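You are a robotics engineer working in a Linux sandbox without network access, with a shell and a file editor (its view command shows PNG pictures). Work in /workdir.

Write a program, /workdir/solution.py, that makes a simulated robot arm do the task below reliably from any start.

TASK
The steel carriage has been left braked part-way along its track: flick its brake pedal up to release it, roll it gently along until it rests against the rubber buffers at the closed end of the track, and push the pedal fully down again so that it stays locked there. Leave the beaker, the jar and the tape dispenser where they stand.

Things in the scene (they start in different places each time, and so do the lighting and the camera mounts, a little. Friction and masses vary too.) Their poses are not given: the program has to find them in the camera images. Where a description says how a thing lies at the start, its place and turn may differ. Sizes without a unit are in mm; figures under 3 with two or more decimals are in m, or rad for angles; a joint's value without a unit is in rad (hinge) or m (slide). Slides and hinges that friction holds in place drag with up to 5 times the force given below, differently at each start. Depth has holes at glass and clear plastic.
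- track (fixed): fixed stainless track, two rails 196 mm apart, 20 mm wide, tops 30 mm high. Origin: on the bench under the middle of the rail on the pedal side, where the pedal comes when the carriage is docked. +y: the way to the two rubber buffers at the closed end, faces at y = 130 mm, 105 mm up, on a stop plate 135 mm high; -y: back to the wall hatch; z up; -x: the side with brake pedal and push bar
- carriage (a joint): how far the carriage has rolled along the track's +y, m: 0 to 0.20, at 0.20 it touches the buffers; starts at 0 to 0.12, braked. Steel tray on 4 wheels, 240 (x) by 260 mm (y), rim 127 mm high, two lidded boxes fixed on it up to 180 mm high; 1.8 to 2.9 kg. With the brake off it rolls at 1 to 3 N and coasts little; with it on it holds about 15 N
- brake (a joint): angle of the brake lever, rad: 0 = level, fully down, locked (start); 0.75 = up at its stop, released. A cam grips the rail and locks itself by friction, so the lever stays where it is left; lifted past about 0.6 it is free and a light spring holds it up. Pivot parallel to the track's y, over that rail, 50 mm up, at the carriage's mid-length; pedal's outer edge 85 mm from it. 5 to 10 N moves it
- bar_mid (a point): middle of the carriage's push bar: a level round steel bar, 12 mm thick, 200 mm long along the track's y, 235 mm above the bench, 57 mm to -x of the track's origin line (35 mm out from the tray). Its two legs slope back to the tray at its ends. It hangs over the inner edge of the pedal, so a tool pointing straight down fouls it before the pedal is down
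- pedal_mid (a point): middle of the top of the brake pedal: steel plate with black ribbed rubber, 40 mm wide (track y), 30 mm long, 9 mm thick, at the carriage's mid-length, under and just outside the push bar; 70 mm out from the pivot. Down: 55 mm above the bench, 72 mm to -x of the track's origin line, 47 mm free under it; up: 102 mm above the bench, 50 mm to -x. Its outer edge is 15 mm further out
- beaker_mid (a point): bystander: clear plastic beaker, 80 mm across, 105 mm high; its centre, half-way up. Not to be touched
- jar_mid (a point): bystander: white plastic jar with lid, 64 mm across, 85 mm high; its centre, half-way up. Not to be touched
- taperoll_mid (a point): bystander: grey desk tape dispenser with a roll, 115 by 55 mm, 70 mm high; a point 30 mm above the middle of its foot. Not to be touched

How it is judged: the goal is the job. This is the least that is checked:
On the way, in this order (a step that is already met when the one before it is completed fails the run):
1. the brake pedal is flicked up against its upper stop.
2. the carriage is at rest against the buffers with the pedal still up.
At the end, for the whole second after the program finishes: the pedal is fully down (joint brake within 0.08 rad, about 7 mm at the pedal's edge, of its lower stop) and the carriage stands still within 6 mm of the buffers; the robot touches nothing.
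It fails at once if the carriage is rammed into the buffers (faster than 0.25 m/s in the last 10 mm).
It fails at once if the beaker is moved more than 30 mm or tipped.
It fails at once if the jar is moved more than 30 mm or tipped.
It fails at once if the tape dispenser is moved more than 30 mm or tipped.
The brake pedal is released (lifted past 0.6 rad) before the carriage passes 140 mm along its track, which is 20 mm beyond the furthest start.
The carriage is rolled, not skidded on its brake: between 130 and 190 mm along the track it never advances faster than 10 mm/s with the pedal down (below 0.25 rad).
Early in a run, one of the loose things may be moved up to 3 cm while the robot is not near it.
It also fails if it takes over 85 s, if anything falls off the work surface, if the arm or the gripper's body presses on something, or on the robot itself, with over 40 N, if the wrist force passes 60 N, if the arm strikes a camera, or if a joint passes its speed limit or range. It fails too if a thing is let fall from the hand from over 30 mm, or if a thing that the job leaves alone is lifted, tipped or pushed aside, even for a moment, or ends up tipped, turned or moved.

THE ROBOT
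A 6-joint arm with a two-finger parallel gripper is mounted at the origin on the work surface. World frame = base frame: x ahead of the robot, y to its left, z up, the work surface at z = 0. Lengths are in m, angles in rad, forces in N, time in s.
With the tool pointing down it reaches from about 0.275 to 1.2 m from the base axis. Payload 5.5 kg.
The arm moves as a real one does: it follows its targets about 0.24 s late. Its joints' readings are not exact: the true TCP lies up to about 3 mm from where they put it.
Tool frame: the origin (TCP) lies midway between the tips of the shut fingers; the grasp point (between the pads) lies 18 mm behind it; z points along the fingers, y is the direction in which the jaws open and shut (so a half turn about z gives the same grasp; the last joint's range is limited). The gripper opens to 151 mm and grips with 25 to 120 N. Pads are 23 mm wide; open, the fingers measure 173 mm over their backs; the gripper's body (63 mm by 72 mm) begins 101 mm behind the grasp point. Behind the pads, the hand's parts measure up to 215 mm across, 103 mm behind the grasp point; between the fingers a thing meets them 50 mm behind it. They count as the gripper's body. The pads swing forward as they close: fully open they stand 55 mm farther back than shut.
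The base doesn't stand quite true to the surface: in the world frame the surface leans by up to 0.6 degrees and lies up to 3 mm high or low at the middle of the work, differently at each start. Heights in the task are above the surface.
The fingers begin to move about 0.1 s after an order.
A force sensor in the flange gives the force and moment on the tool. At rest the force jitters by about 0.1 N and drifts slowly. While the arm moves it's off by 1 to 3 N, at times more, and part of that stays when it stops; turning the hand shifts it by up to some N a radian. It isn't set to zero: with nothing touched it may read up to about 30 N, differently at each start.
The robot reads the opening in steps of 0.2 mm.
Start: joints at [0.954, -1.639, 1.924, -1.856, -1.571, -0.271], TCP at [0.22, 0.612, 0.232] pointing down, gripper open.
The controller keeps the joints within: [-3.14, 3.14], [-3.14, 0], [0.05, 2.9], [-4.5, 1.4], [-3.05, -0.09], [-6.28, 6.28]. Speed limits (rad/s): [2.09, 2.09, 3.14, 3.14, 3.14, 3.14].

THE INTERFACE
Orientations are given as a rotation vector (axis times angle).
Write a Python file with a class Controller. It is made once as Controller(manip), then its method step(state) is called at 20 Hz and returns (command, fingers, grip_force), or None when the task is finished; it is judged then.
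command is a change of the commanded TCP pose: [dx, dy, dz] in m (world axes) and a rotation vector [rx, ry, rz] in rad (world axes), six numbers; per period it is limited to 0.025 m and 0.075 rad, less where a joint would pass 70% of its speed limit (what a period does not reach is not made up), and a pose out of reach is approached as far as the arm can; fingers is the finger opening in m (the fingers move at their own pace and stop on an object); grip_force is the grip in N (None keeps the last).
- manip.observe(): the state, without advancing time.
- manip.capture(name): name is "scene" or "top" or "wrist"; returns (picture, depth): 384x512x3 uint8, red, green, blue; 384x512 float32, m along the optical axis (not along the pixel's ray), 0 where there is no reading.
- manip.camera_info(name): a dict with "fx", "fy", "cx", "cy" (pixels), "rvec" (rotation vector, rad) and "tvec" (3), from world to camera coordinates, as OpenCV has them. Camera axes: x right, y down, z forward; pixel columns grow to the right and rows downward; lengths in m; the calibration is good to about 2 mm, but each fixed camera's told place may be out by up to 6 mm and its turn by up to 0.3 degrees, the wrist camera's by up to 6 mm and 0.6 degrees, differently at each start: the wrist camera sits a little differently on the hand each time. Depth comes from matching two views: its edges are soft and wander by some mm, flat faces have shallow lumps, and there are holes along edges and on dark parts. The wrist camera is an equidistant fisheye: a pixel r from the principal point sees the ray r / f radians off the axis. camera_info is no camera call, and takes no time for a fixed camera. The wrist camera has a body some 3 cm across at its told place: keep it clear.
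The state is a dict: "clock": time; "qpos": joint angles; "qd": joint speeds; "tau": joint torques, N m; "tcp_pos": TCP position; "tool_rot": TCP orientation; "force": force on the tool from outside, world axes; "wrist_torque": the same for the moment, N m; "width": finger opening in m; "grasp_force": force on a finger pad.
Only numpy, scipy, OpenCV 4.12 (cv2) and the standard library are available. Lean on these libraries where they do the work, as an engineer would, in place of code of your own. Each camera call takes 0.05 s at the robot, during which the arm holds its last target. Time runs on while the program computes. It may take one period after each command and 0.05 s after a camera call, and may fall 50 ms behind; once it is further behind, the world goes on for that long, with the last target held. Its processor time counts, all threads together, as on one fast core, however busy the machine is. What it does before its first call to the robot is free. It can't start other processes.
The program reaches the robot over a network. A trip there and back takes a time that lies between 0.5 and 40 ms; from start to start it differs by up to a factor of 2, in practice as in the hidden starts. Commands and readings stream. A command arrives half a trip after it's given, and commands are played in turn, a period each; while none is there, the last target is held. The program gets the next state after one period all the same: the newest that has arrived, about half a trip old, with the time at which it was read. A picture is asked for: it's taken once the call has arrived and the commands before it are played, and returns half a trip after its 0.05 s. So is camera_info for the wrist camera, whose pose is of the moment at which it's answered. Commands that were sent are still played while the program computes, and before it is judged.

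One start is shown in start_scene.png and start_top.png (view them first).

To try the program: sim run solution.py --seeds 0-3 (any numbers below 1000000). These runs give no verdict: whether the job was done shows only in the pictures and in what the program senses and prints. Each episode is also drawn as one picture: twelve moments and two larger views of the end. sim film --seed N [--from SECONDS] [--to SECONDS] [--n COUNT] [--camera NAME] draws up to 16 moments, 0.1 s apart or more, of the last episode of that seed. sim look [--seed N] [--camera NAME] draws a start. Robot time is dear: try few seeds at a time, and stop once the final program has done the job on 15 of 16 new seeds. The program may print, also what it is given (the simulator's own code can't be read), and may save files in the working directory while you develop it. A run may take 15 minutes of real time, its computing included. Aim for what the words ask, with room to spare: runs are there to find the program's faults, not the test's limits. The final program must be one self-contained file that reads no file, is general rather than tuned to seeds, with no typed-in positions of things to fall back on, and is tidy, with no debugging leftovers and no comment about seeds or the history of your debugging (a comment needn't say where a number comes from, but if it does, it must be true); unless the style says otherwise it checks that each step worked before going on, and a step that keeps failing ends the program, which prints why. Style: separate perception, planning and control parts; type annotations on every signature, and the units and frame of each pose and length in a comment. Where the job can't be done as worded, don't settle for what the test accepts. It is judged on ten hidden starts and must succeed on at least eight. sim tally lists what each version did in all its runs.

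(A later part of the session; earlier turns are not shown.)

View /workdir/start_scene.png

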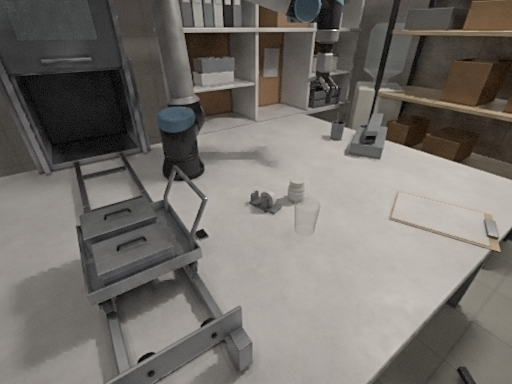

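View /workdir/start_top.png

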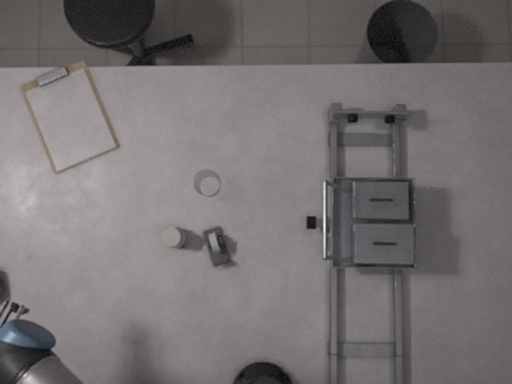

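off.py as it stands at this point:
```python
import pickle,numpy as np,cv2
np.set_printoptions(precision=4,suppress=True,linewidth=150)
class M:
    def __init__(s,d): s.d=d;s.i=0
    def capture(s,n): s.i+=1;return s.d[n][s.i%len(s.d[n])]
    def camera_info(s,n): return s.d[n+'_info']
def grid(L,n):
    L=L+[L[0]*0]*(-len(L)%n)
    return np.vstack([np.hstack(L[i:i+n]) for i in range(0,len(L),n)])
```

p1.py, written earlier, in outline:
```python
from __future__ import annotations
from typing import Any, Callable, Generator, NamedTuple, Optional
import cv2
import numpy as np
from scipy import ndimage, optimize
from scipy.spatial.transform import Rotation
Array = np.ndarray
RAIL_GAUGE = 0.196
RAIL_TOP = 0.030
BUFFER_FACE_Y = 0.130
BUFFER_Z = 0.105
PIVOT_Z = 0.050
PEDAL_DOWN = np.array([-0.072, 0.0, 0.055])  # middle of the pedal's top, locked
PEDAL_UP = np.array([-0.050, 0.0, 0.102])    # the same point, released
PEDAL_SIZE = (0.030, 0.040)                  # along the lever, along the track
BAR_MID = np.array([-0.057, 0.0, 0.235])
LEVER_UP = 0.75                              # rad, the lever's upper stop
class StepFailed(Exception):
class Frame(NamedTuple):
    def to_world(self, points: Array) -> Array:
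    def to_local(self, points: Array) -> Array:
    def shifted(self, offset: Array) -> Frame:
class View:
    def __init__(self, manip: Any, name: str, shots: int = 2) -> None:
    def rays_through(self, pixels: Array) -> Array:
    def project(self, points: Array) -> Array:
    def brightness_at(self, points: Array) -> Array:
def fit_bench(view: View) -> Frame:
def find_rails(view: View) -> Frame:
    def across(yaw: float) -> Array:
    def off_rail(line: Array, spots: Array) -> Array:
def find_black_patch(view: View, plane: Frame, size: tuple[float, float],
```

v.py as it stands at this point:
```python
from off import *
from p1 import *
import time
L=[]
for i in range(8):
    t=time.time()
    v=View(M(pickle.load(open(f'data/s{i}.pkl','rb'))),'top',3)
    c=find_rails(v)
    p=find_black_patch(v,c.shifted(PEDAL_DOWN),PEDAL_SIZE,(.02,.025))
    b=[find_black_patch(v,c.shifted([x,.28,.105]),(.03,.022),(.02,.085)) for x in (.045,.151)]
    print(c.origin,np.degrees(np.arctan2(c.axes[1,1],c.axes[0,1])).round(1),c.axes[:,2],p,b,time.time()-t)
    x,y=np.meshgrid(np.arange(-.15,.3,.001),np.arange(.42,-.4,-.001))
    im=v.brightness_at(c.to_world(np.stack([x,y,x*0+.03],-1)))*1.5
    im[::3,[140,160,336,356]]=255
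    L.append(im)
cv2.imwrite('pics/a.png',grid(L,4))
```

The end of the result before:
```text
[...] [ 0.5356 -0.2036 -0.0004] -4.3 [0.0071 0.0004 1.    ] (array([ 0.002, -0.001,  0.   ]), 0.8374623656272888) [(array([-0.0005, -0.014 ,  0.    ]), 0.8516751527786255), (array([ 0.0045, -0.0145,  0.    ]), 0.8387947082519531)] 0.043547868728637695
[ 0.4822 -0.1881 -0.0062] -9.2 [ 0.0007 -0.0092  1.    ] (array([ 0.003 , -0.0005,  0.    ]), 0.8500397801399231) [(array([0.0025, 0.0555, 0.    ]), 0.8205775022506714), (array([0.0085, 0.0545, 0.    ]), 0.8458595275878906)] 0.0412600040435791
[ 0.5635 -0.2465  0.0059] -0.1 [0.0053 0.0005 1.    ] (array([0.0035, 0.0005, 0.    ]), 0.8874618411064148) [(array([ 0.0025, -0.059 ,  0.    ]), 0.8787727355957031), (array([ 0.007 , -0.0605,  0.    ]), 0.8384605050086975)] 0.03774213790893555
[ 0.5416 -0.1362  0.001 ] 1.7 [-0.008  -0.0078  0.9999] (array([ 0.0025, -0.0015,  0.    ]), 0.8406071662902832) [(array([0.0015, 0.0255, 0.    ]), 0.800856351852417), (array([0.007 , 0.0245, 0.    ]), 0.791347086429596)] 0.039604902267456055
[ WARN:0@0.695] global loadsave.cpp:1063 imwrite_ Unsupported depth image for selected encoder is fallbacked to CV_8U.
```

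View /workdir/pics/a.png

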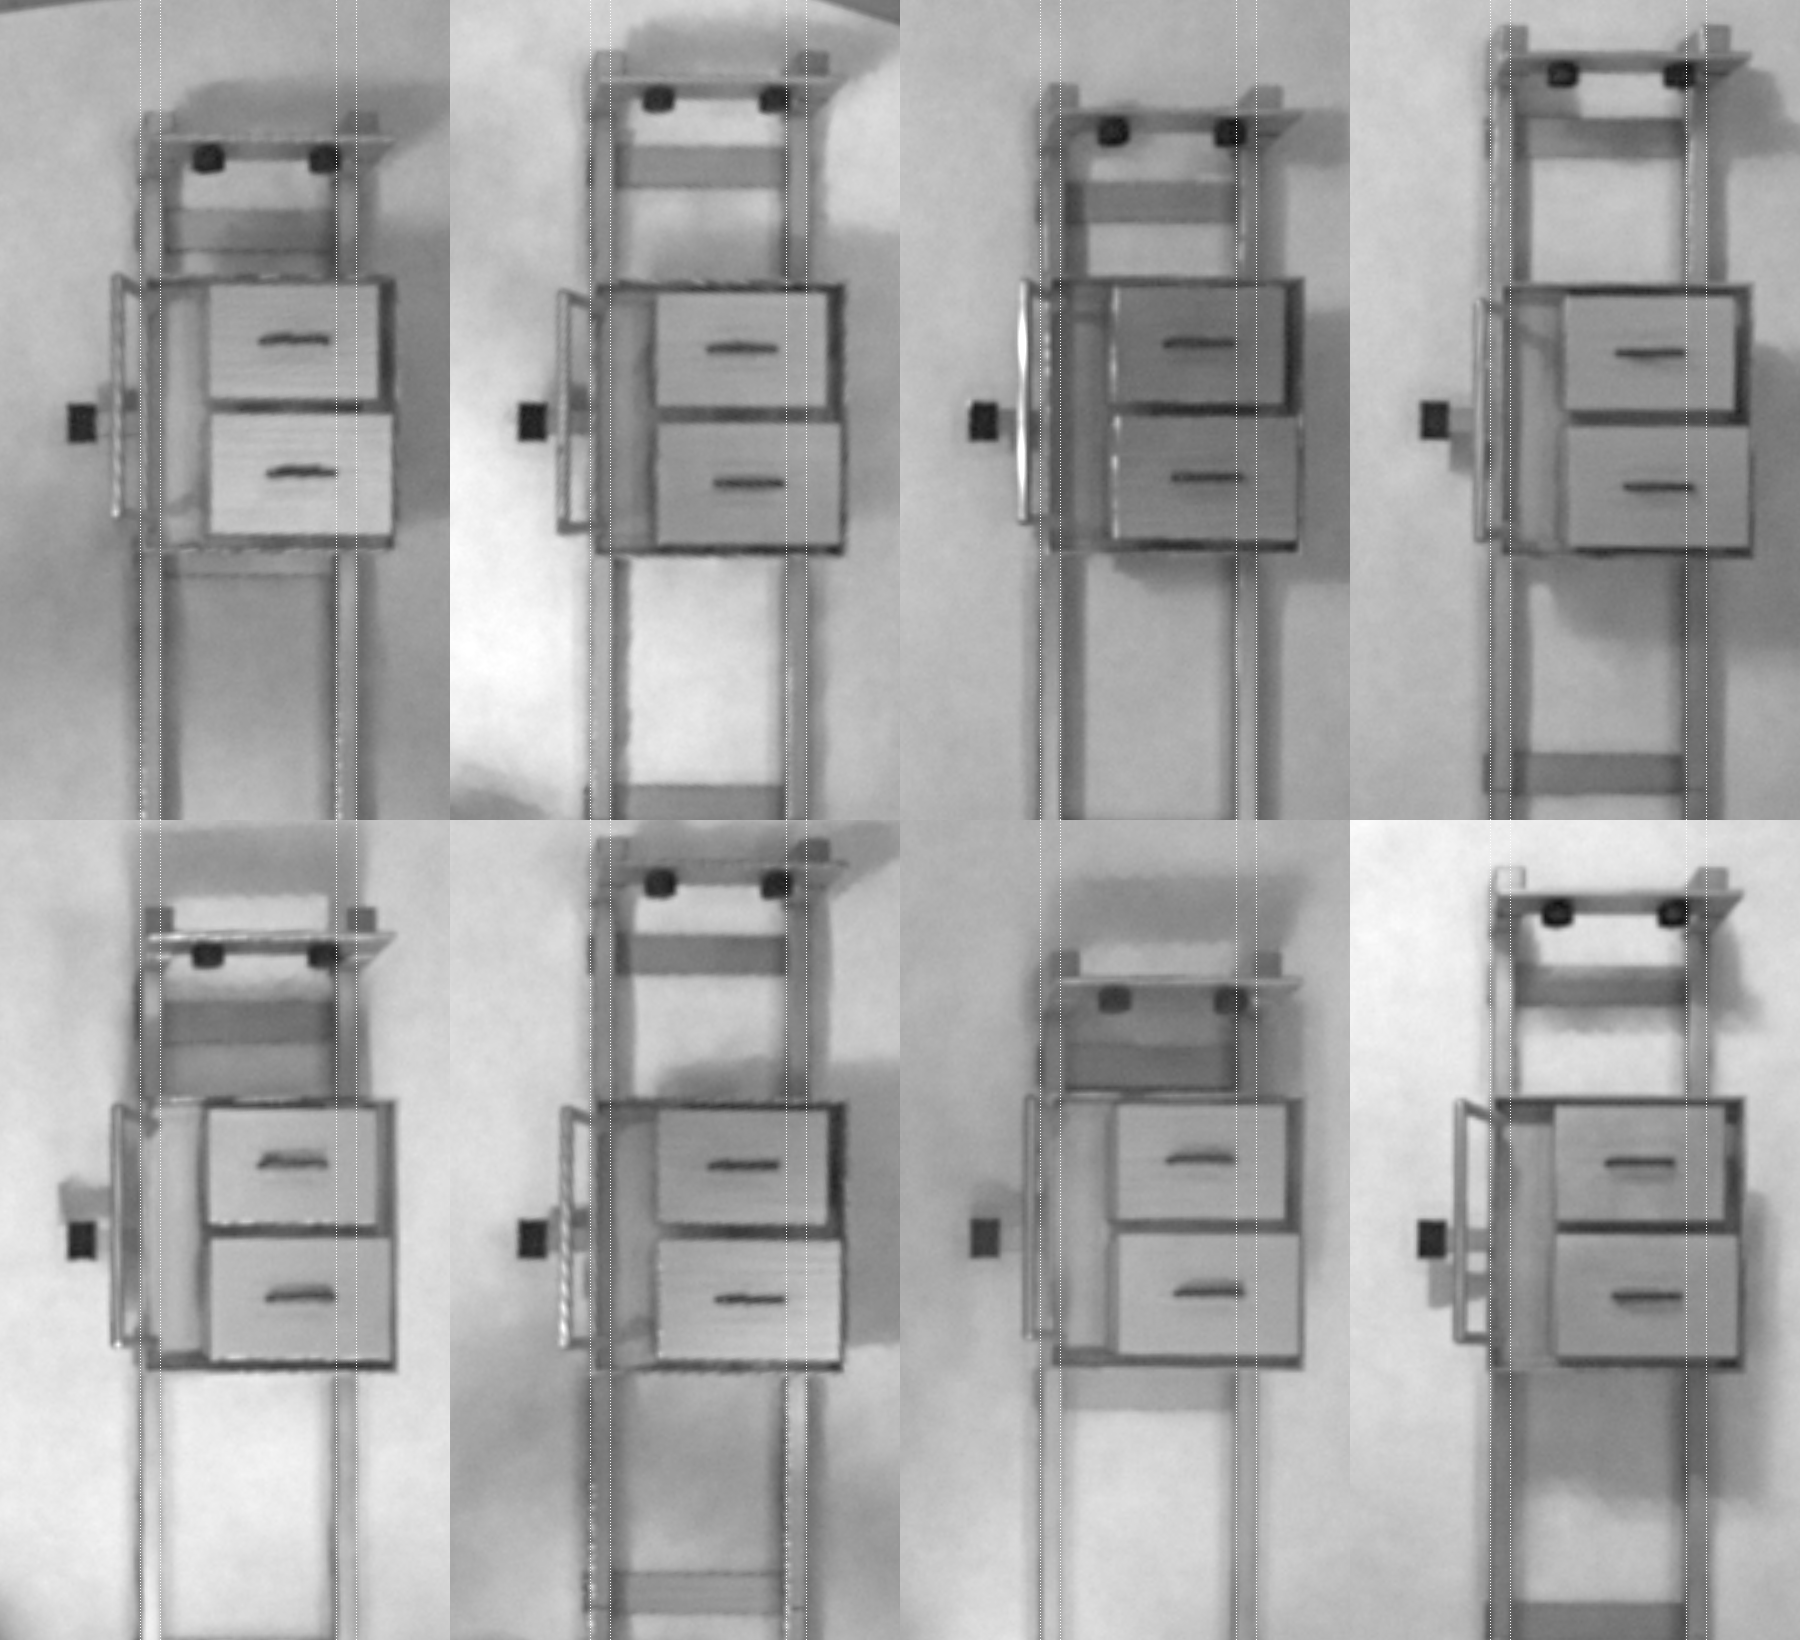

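```bash
cd /workdir; cat > p2.py <<'E'

PERIOD=0.05
def tool_attitude(cart, lean):
    s,c=np.sin(lean),np.cos(lean)
    return Rotation.from_matrix(cart.axes@np.array([[c,0,s],[0,-1,0],[s,0,-c]]))
import pickle
class Controller:
    def __init__(s,m): s.m=m; s.g=None; s.log=[]; s.shots=[]; s.w=0.; s.tag=''
    def step(s,st):
        s.st=st
        if s.g is None:
            s.p=st['tcp_pos'].copy(); s.r=Rotation.from_rotvec(st['tool_rot']); s.g=s.run()
        s.log.append((s.tag,s.p.copy(),st))
        r=next(s.g,None)
        if r is None:
            k='%08d'%(abs(s.m.camera_info('top')['tvec'][0])*1e7);print(k)
            pickle.dump((s.log,s.shots,tuple(s.cart)),open(f'data/r{k}.pkl','wb'))
        return r
    def cmd(s,p,r):
        d=np.r_[p-s.p,(r*s.r.inv()).as_rotvec()]; s.p=p.copy(); s.r=r
        return d,s.w,60.
    def move(s,p,r=None,v=.3,wait=10):
        p0,r0=s.p,s.r; r=r0 if r is None else r; w=(r*r0.inv()).as_rotvec()
        n=int(max(1.57*np.linalg.norm(p-p0)/v,1.57*np.linalg.norm(w)/1.0,.5)/PERIOD)+1
        for i in range(1,n+1):
            a=.5-.5*np.cos(np.pi*i/n)
            yield s.cmd(p0+a*(p-p0),Rotation.from_rotvec(a*w)*r0)
        for i in range(wait): yield s.cmd(s.p,s.r)
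    def shot(s):
        d={'st':s.st}
        for n in ('wrist','scene'):
            d[n]=[s.m.capture(n) for _ in range(2)]; d[n+'_info']=s.m.camera_info(n)
        s.shots.append(d); print(s.st['clock'],s.st['qpos'].round(2),(s.st['tcp_pos']-s.p).round(4),s.st['force'].round(1))
    def run(s):
        v=View(s.m,'top',2);c=find_rails(v)
        c=s.cart=c.shifted(find_black_patch(v,c.shifted(PEDAL_DOWN),PEDAL_SIZE,(.02,.025))[0])
        r=tool_attitude(c,np.radians(35))
        yield from s.move(s.p,wait=30); s.shot()
        yield from s.move(c.to_world([-.17,0,.22]),r,wait=0)
        yield from s.move(c.to_world([-.125,0,.13]),r,.15); s.shot()
        yield from s.move(c.to_world([-.112,0,.075]),r,.1); s.shot()
        yield from s.move(c.to_world([-.112,0,.05]),r,.1); s.shot()
E
cat p1.py p2.py > dev.py; sim run dev.py --seeds 2-4
```

```text
seed 2: ran (12.92 s, 0.05 s of it while the program computed)
  peaks (forces smoothed over 0.04 s; joint_speed as a share of its limit): {'wrist_N': 0.57, 'joint_speed': 0.2}
  printed:
    2.2083 [ 0.95 -1.64  1.92 -1.86 -1.57 -0.27] [ 0. -0.  0.] [ -0.6  -5.  -20. ]
    8.525 [-0.11 -1.62  2.27 -2.28 -2.17  1.47] [-0.      0.0002  0.0003] [ -2.9  -4.  -20.4]
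    10.1333 [-0.14 -1.54  2.33 -2.43 -2.17  1.44] [-0.      0.0001  0.0002] [ -3.3  -4.2 -20.6]
    11.4 [-0.14 -1.5   2.35 -2.49 -2.17  1.44] [-0.     -0.      0.0002] [ -3.5  -4.  -19.7]
    00313150
seed 3: ran (12.82 s, 0.05 s of it while the program computed)
  peaks (forces smoothed over 0.04 s; joint_speed as a share of its limit): {'wrist_N': 0.62, 'joint_speed': 0.23}
  printed:
    2.2083 [ 0.95 -1.64  1.92 -1.86 -1.57 -0.27] [-0. -0. -0.] [6.6 0.1 0.9]
    8.3833 [-0.24 -1.86  2.48 -2.4  -2.15  1.22] [-0.      0.0002  0.0003] [ 5.2 -2.4  1.1]
    10.0083 [-0.27 -1.75  2.54 -2.58 -2.14  1.18] [-0.      0.0001  0.0003] [ 5.2 -2.1  1.5]
    11.2833 [-0.27 -1.7   2.56 -2.66 -2.14  1.18] [-0.     -0.      0.0003] [ 5.2 -2.3  0.7]
    00113509
seed 4: ran (13.03 s, 0.06 s of it while the program computed)
  peaks (forces smoothed over 0.04 s; joint_speed as a share of its limit): {'wrist_N': 0.59, 'joint_speed': 0.21}
  printed:
    2.2167 [ 0.95 -1.64  1.92 -1.86 -1.57 -0.27] [ 0. -0. -0.] [-16.7  -1.4  -4.9]
    8.6 [-0.05 -1.62  2.24 -2.17 -2.18  1.6 ] [0.     0.0002 0.0003] [-11.3   3.5  -7. ]
    10.225 [-0.07 -1.55  2.3  -2.32 -2.18  1.57] [-0.      0.0001  0.0003] [-11.6   3.9  -6.5]
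    11.5 [-0.07 -1.51  2.32 -2.38 -2.18  1.57] [-0.      0.      0.0003] [-11.5   3.9  -6.3]
    00095979
seed 2 drawn, picture: /workdir/pics/film_11_2.png
seed 3 drawn, picture: /workdir/pics/film_11_3.png
seed 4 drawn, picture: /workdir/pics/film_11_4.png
3 run
```

```bash
cd /workdir; cat > v.py <<'E'
from off import *
from p1 import *
L=[]
for k in ('00313150','00113509','00095979'):
    log,shots,c=pickle.load(open(f'data/r{k}.pkl','rb'));c=Frame(*c)
    for d in shots: L.append(np.clip(d['wrist'][0][0][...,::-1]*1.5,0,255).astype('u1'))
    for d in shots:
        v=View(M(d),'wrist');b=fit_bench(v)
        dz=-b.to_local(c.to_world([-.072,0,0]))[2]
        print(round(dz,4),b.axes[:,2],find_black_patch(v,c.shifted(PEDAL_DOWN+[0,0,dz]),PEDAL_SIZE,(.02,.02)))
for d in shots:
    z=d['wrist'][0][1];h=cv2.applyColorMap(np.clip((z-.1)/.4*255,0,255).astype('u1'),cv2.COLORMAP_TURBO);h[z==0]=0;L.append(h)
cv2.imwrite('pics/a.png',grid(L,4))
E
python3 v.py
```

View /workdir/pics/a.png

View /workdir/pics/film_11_4.png

```text
0.0125 [-0.0098  0.0018  1.    ] (array([0.0095, 0.001 , 0.    ]), 0.5645278692245483)
0.0016 [ 0.0097 -0.0011  1.    ] (array([-0.001 , -0.0045,  0.    ]), 0.8520379066467285)
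0.0016 [ 0.0098 -0.0007  1.    ] (array([-0.003, -0.004,  0.   ]), 0.8646593689918518)
0.0015 [ 0.0098 -0.0006  1.    ] (array([-0.0025, -0.0045,  0.    ]), 0.8436242938041687)
0.0011 [-0.008   0.0053  1.    ] (array([0.02 , 0.019, 0.   ]), 0.34518665075302124)
-0.005 [-0.0034 -0.0005  1.    ] (array([-0.005 ,  0.0005,  0.    ]), 0.8541821241378784)
-0.0053 [-0.0032 -0.0002  1.    ] (array([-0.006 ,  0.0005,  0.    ]), 0.8468905687332153)
-0.0054 [-0.0033  0.0006  1.    ] (array([-0.007,  0.001,  0.   ]), 0.8964315056800842)
0.0076 [0.0059 0.0111 0.9999] (array([-0.0085,  0.009 ,  0.    ]), 0.3734208941459656)
0.0026 [0.0155 0.0046 0.9999] (array([0.0045, 0.003 , 0.    ]), 0.8859037756919861)
0.0024 [0.0156 0.005  0.9999] (array([0.004 , 0.0035, 0.    ]), 0.8854253888130188)
0.0023 [0.0158 0.0052 0.9999] (array([0.0035, 0.004 , 0.    ]), 0.8823626041412354)
```

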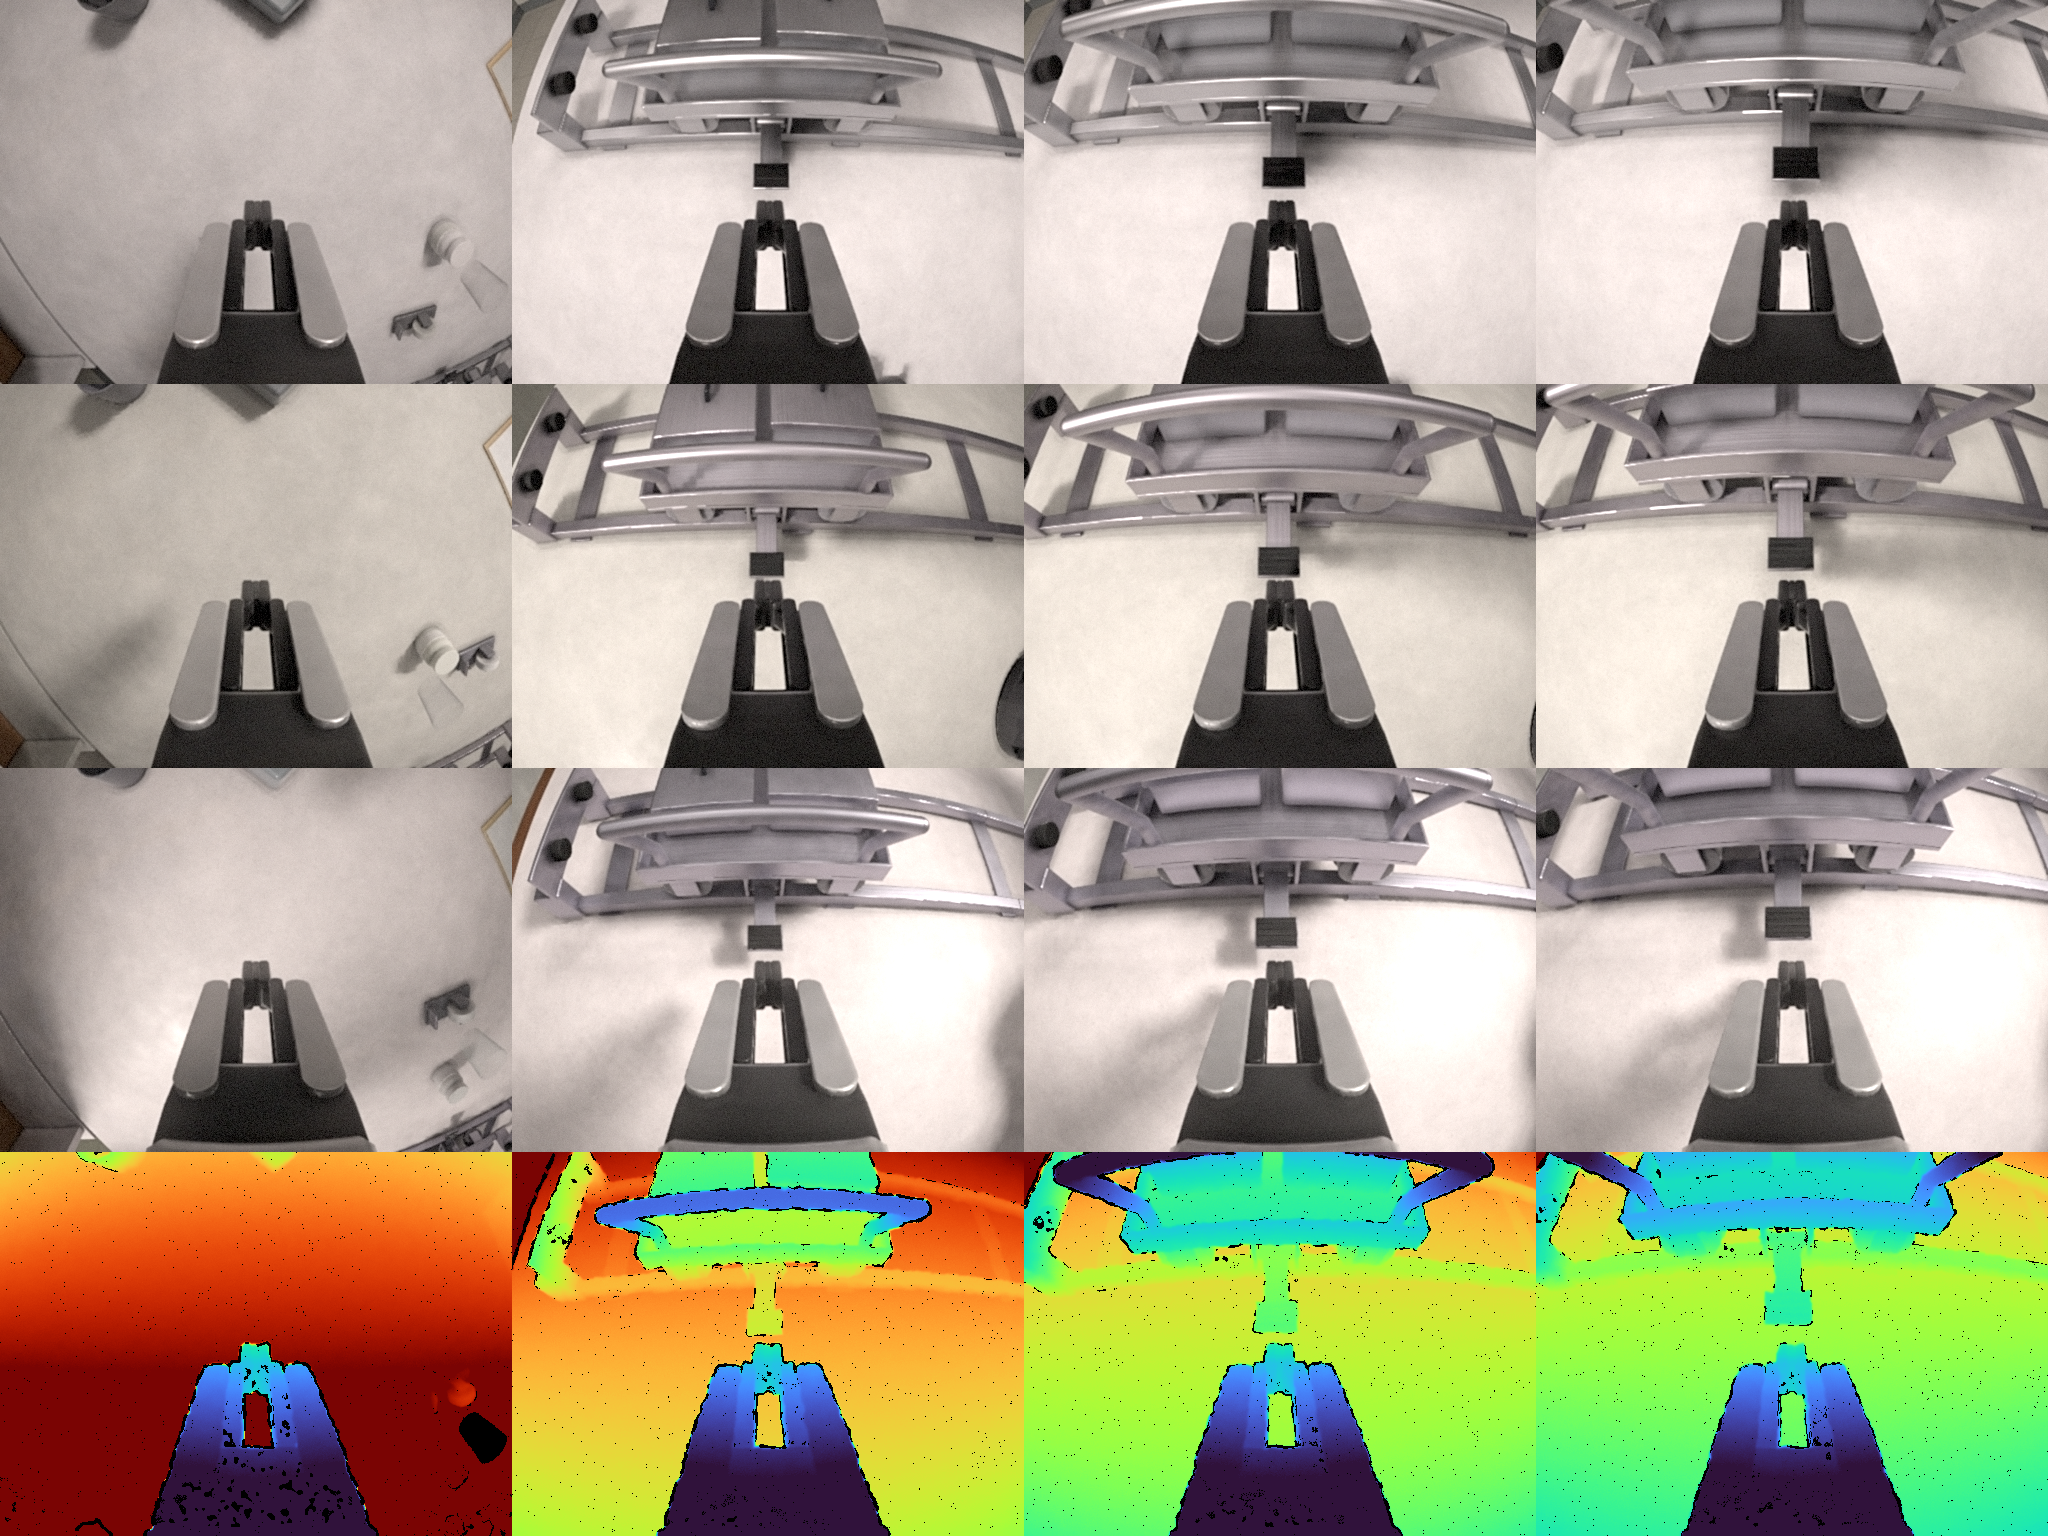

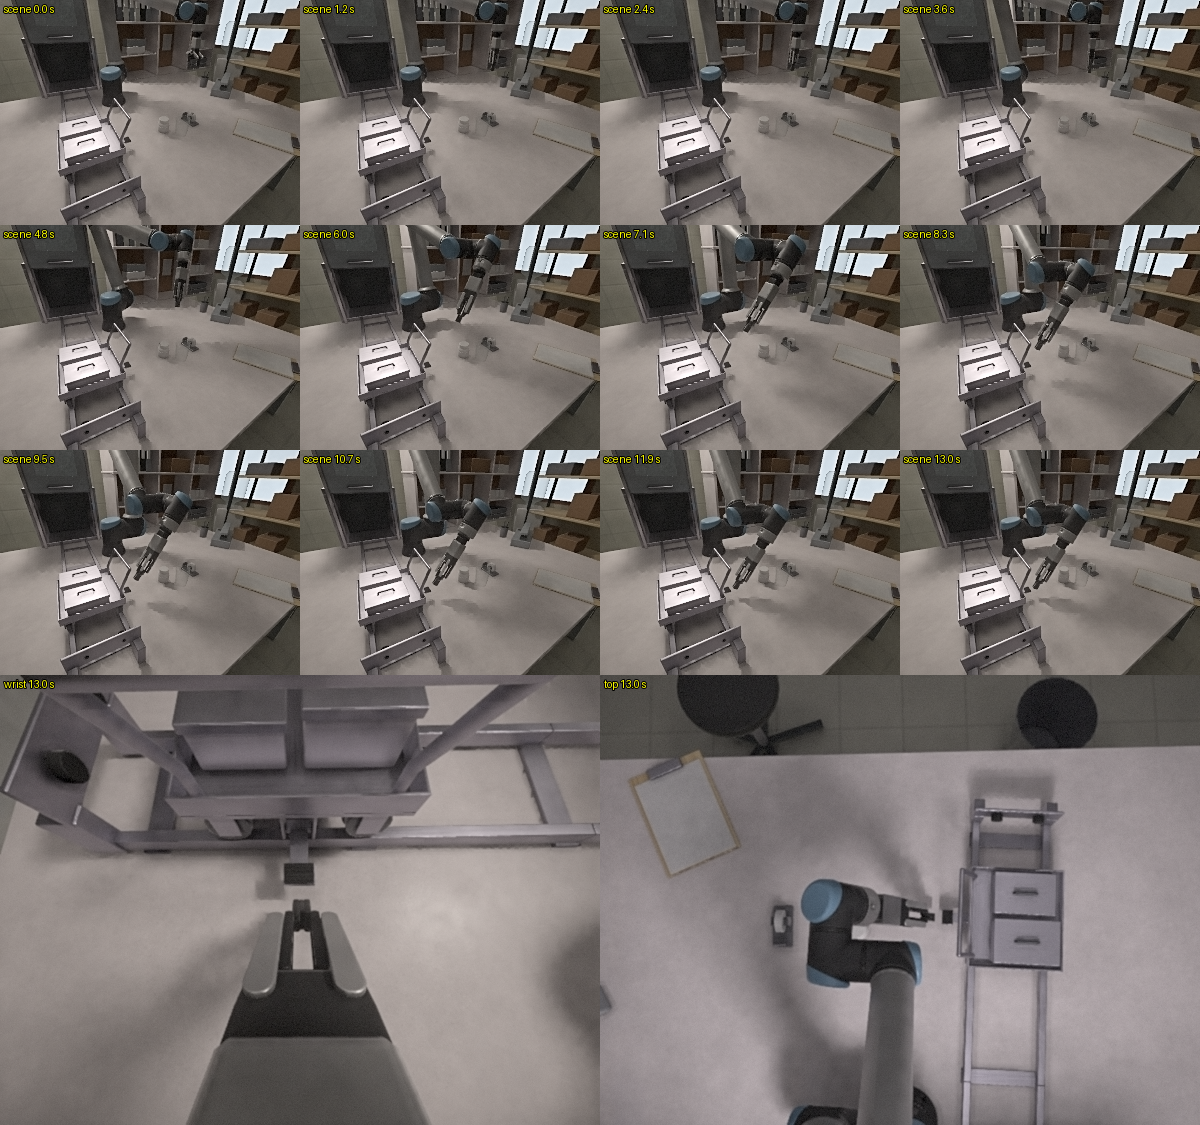

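```bash
cd /workdir; cat > v.py <<'E'
from off import *
from p1 import *
L=[]
for k in ('00313150','00113509','00095979'):
    log,shots,c=pickle.load(open(f'data/r{k}.pkl','rb'));c=Frame(*c)
    im=np.zeros((600,1900,3),'u1')
    for o in range(0,1900,30): im[:,o]=40
    for o in range(0,600,30): im[o]=40
    for d in shots:
        v=View(M(d),'wrist');T=Frame(d['st']['tcp_pos'],Rotation.from_rotvec(d['st']['tool_rot']).as_matrix())
        P=T.to_local(v.points[v.depth>0])*1000;P=P[(P[:,2]<8)&(abs(P[:,1])<60)&(abs(P[:,0])<50)]
        for p in P: 
            im[int(30-p[2]*3),int(150+p[0]*3)]=255; im[int(30-p[2]*3),int(510+p[1]*3)]=(int(np.clip(p[0]*6,0,255)),255-int(np.clip(p[0]*6,0,255)),0)
        f=P[(P[:,2]>-18)&(P[:,2]<-6)&(abs(P[:,1])<7)]
        print(k,np.median(f[:,0]),v.project(T.to_world([.0115,0,0])))
    d=shots[2];v=View(M(d),'wrist');P=c.to_local(v.points[v.depth>0])*1000;P=P[(abs(P[:,1])<12)&(P[:,0]>-200)&(P[:,0]<50)&(P[:,2]<260)]
    for p in P: im[int(570-p[2]*2),int(1140+p[0]*2)]=255
    for p in (PEDAL_DOWN,BAR_MID): cv2.circle(im,(int(1140+p[0]*2000),int(570-p[2]*2000)),12,(0,0,255))
    im[:,1300:]=cv2.resize(np.clip(d['wrist'][0][0][150:250,205:305,::-1]*2.,0,255).astype('u1'),None,fx=6,fy=6,interpolation=cv2.INTER_CUBIC)
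    L.append(im)
cv2.imwrite('pics/a.png',grid(L,1))
E
python3 v.py
```

View /workdir/pics/a.png

```text
00313150 6.85103363829181 [255.8427 193.9819]
00313150 6.819765416966307 [255.8479 194.0389]
00313150 6.83563873343637 [255.8539 193.9822]
00313150 6.8318834209556805 [255.8503 193.9397]
00113509 11.616551284542904 [255.8311 193.9886]
00113509 11.375354566545123 [255.8471 194.0542]
00113509 11.344549876387035 [255.8455 193.992 ]
00113509 11.433272374528139 [255.8462 193.9417]
00095979 11.711042140299115 [255.8408 193.9906]
00095979 11.778815233585085 [255.8512 194.0539]
00095979 11.832257024181947 [255.8511 193.9918]
00095979 11.372024396542432 [255.8502 193.9431]
```

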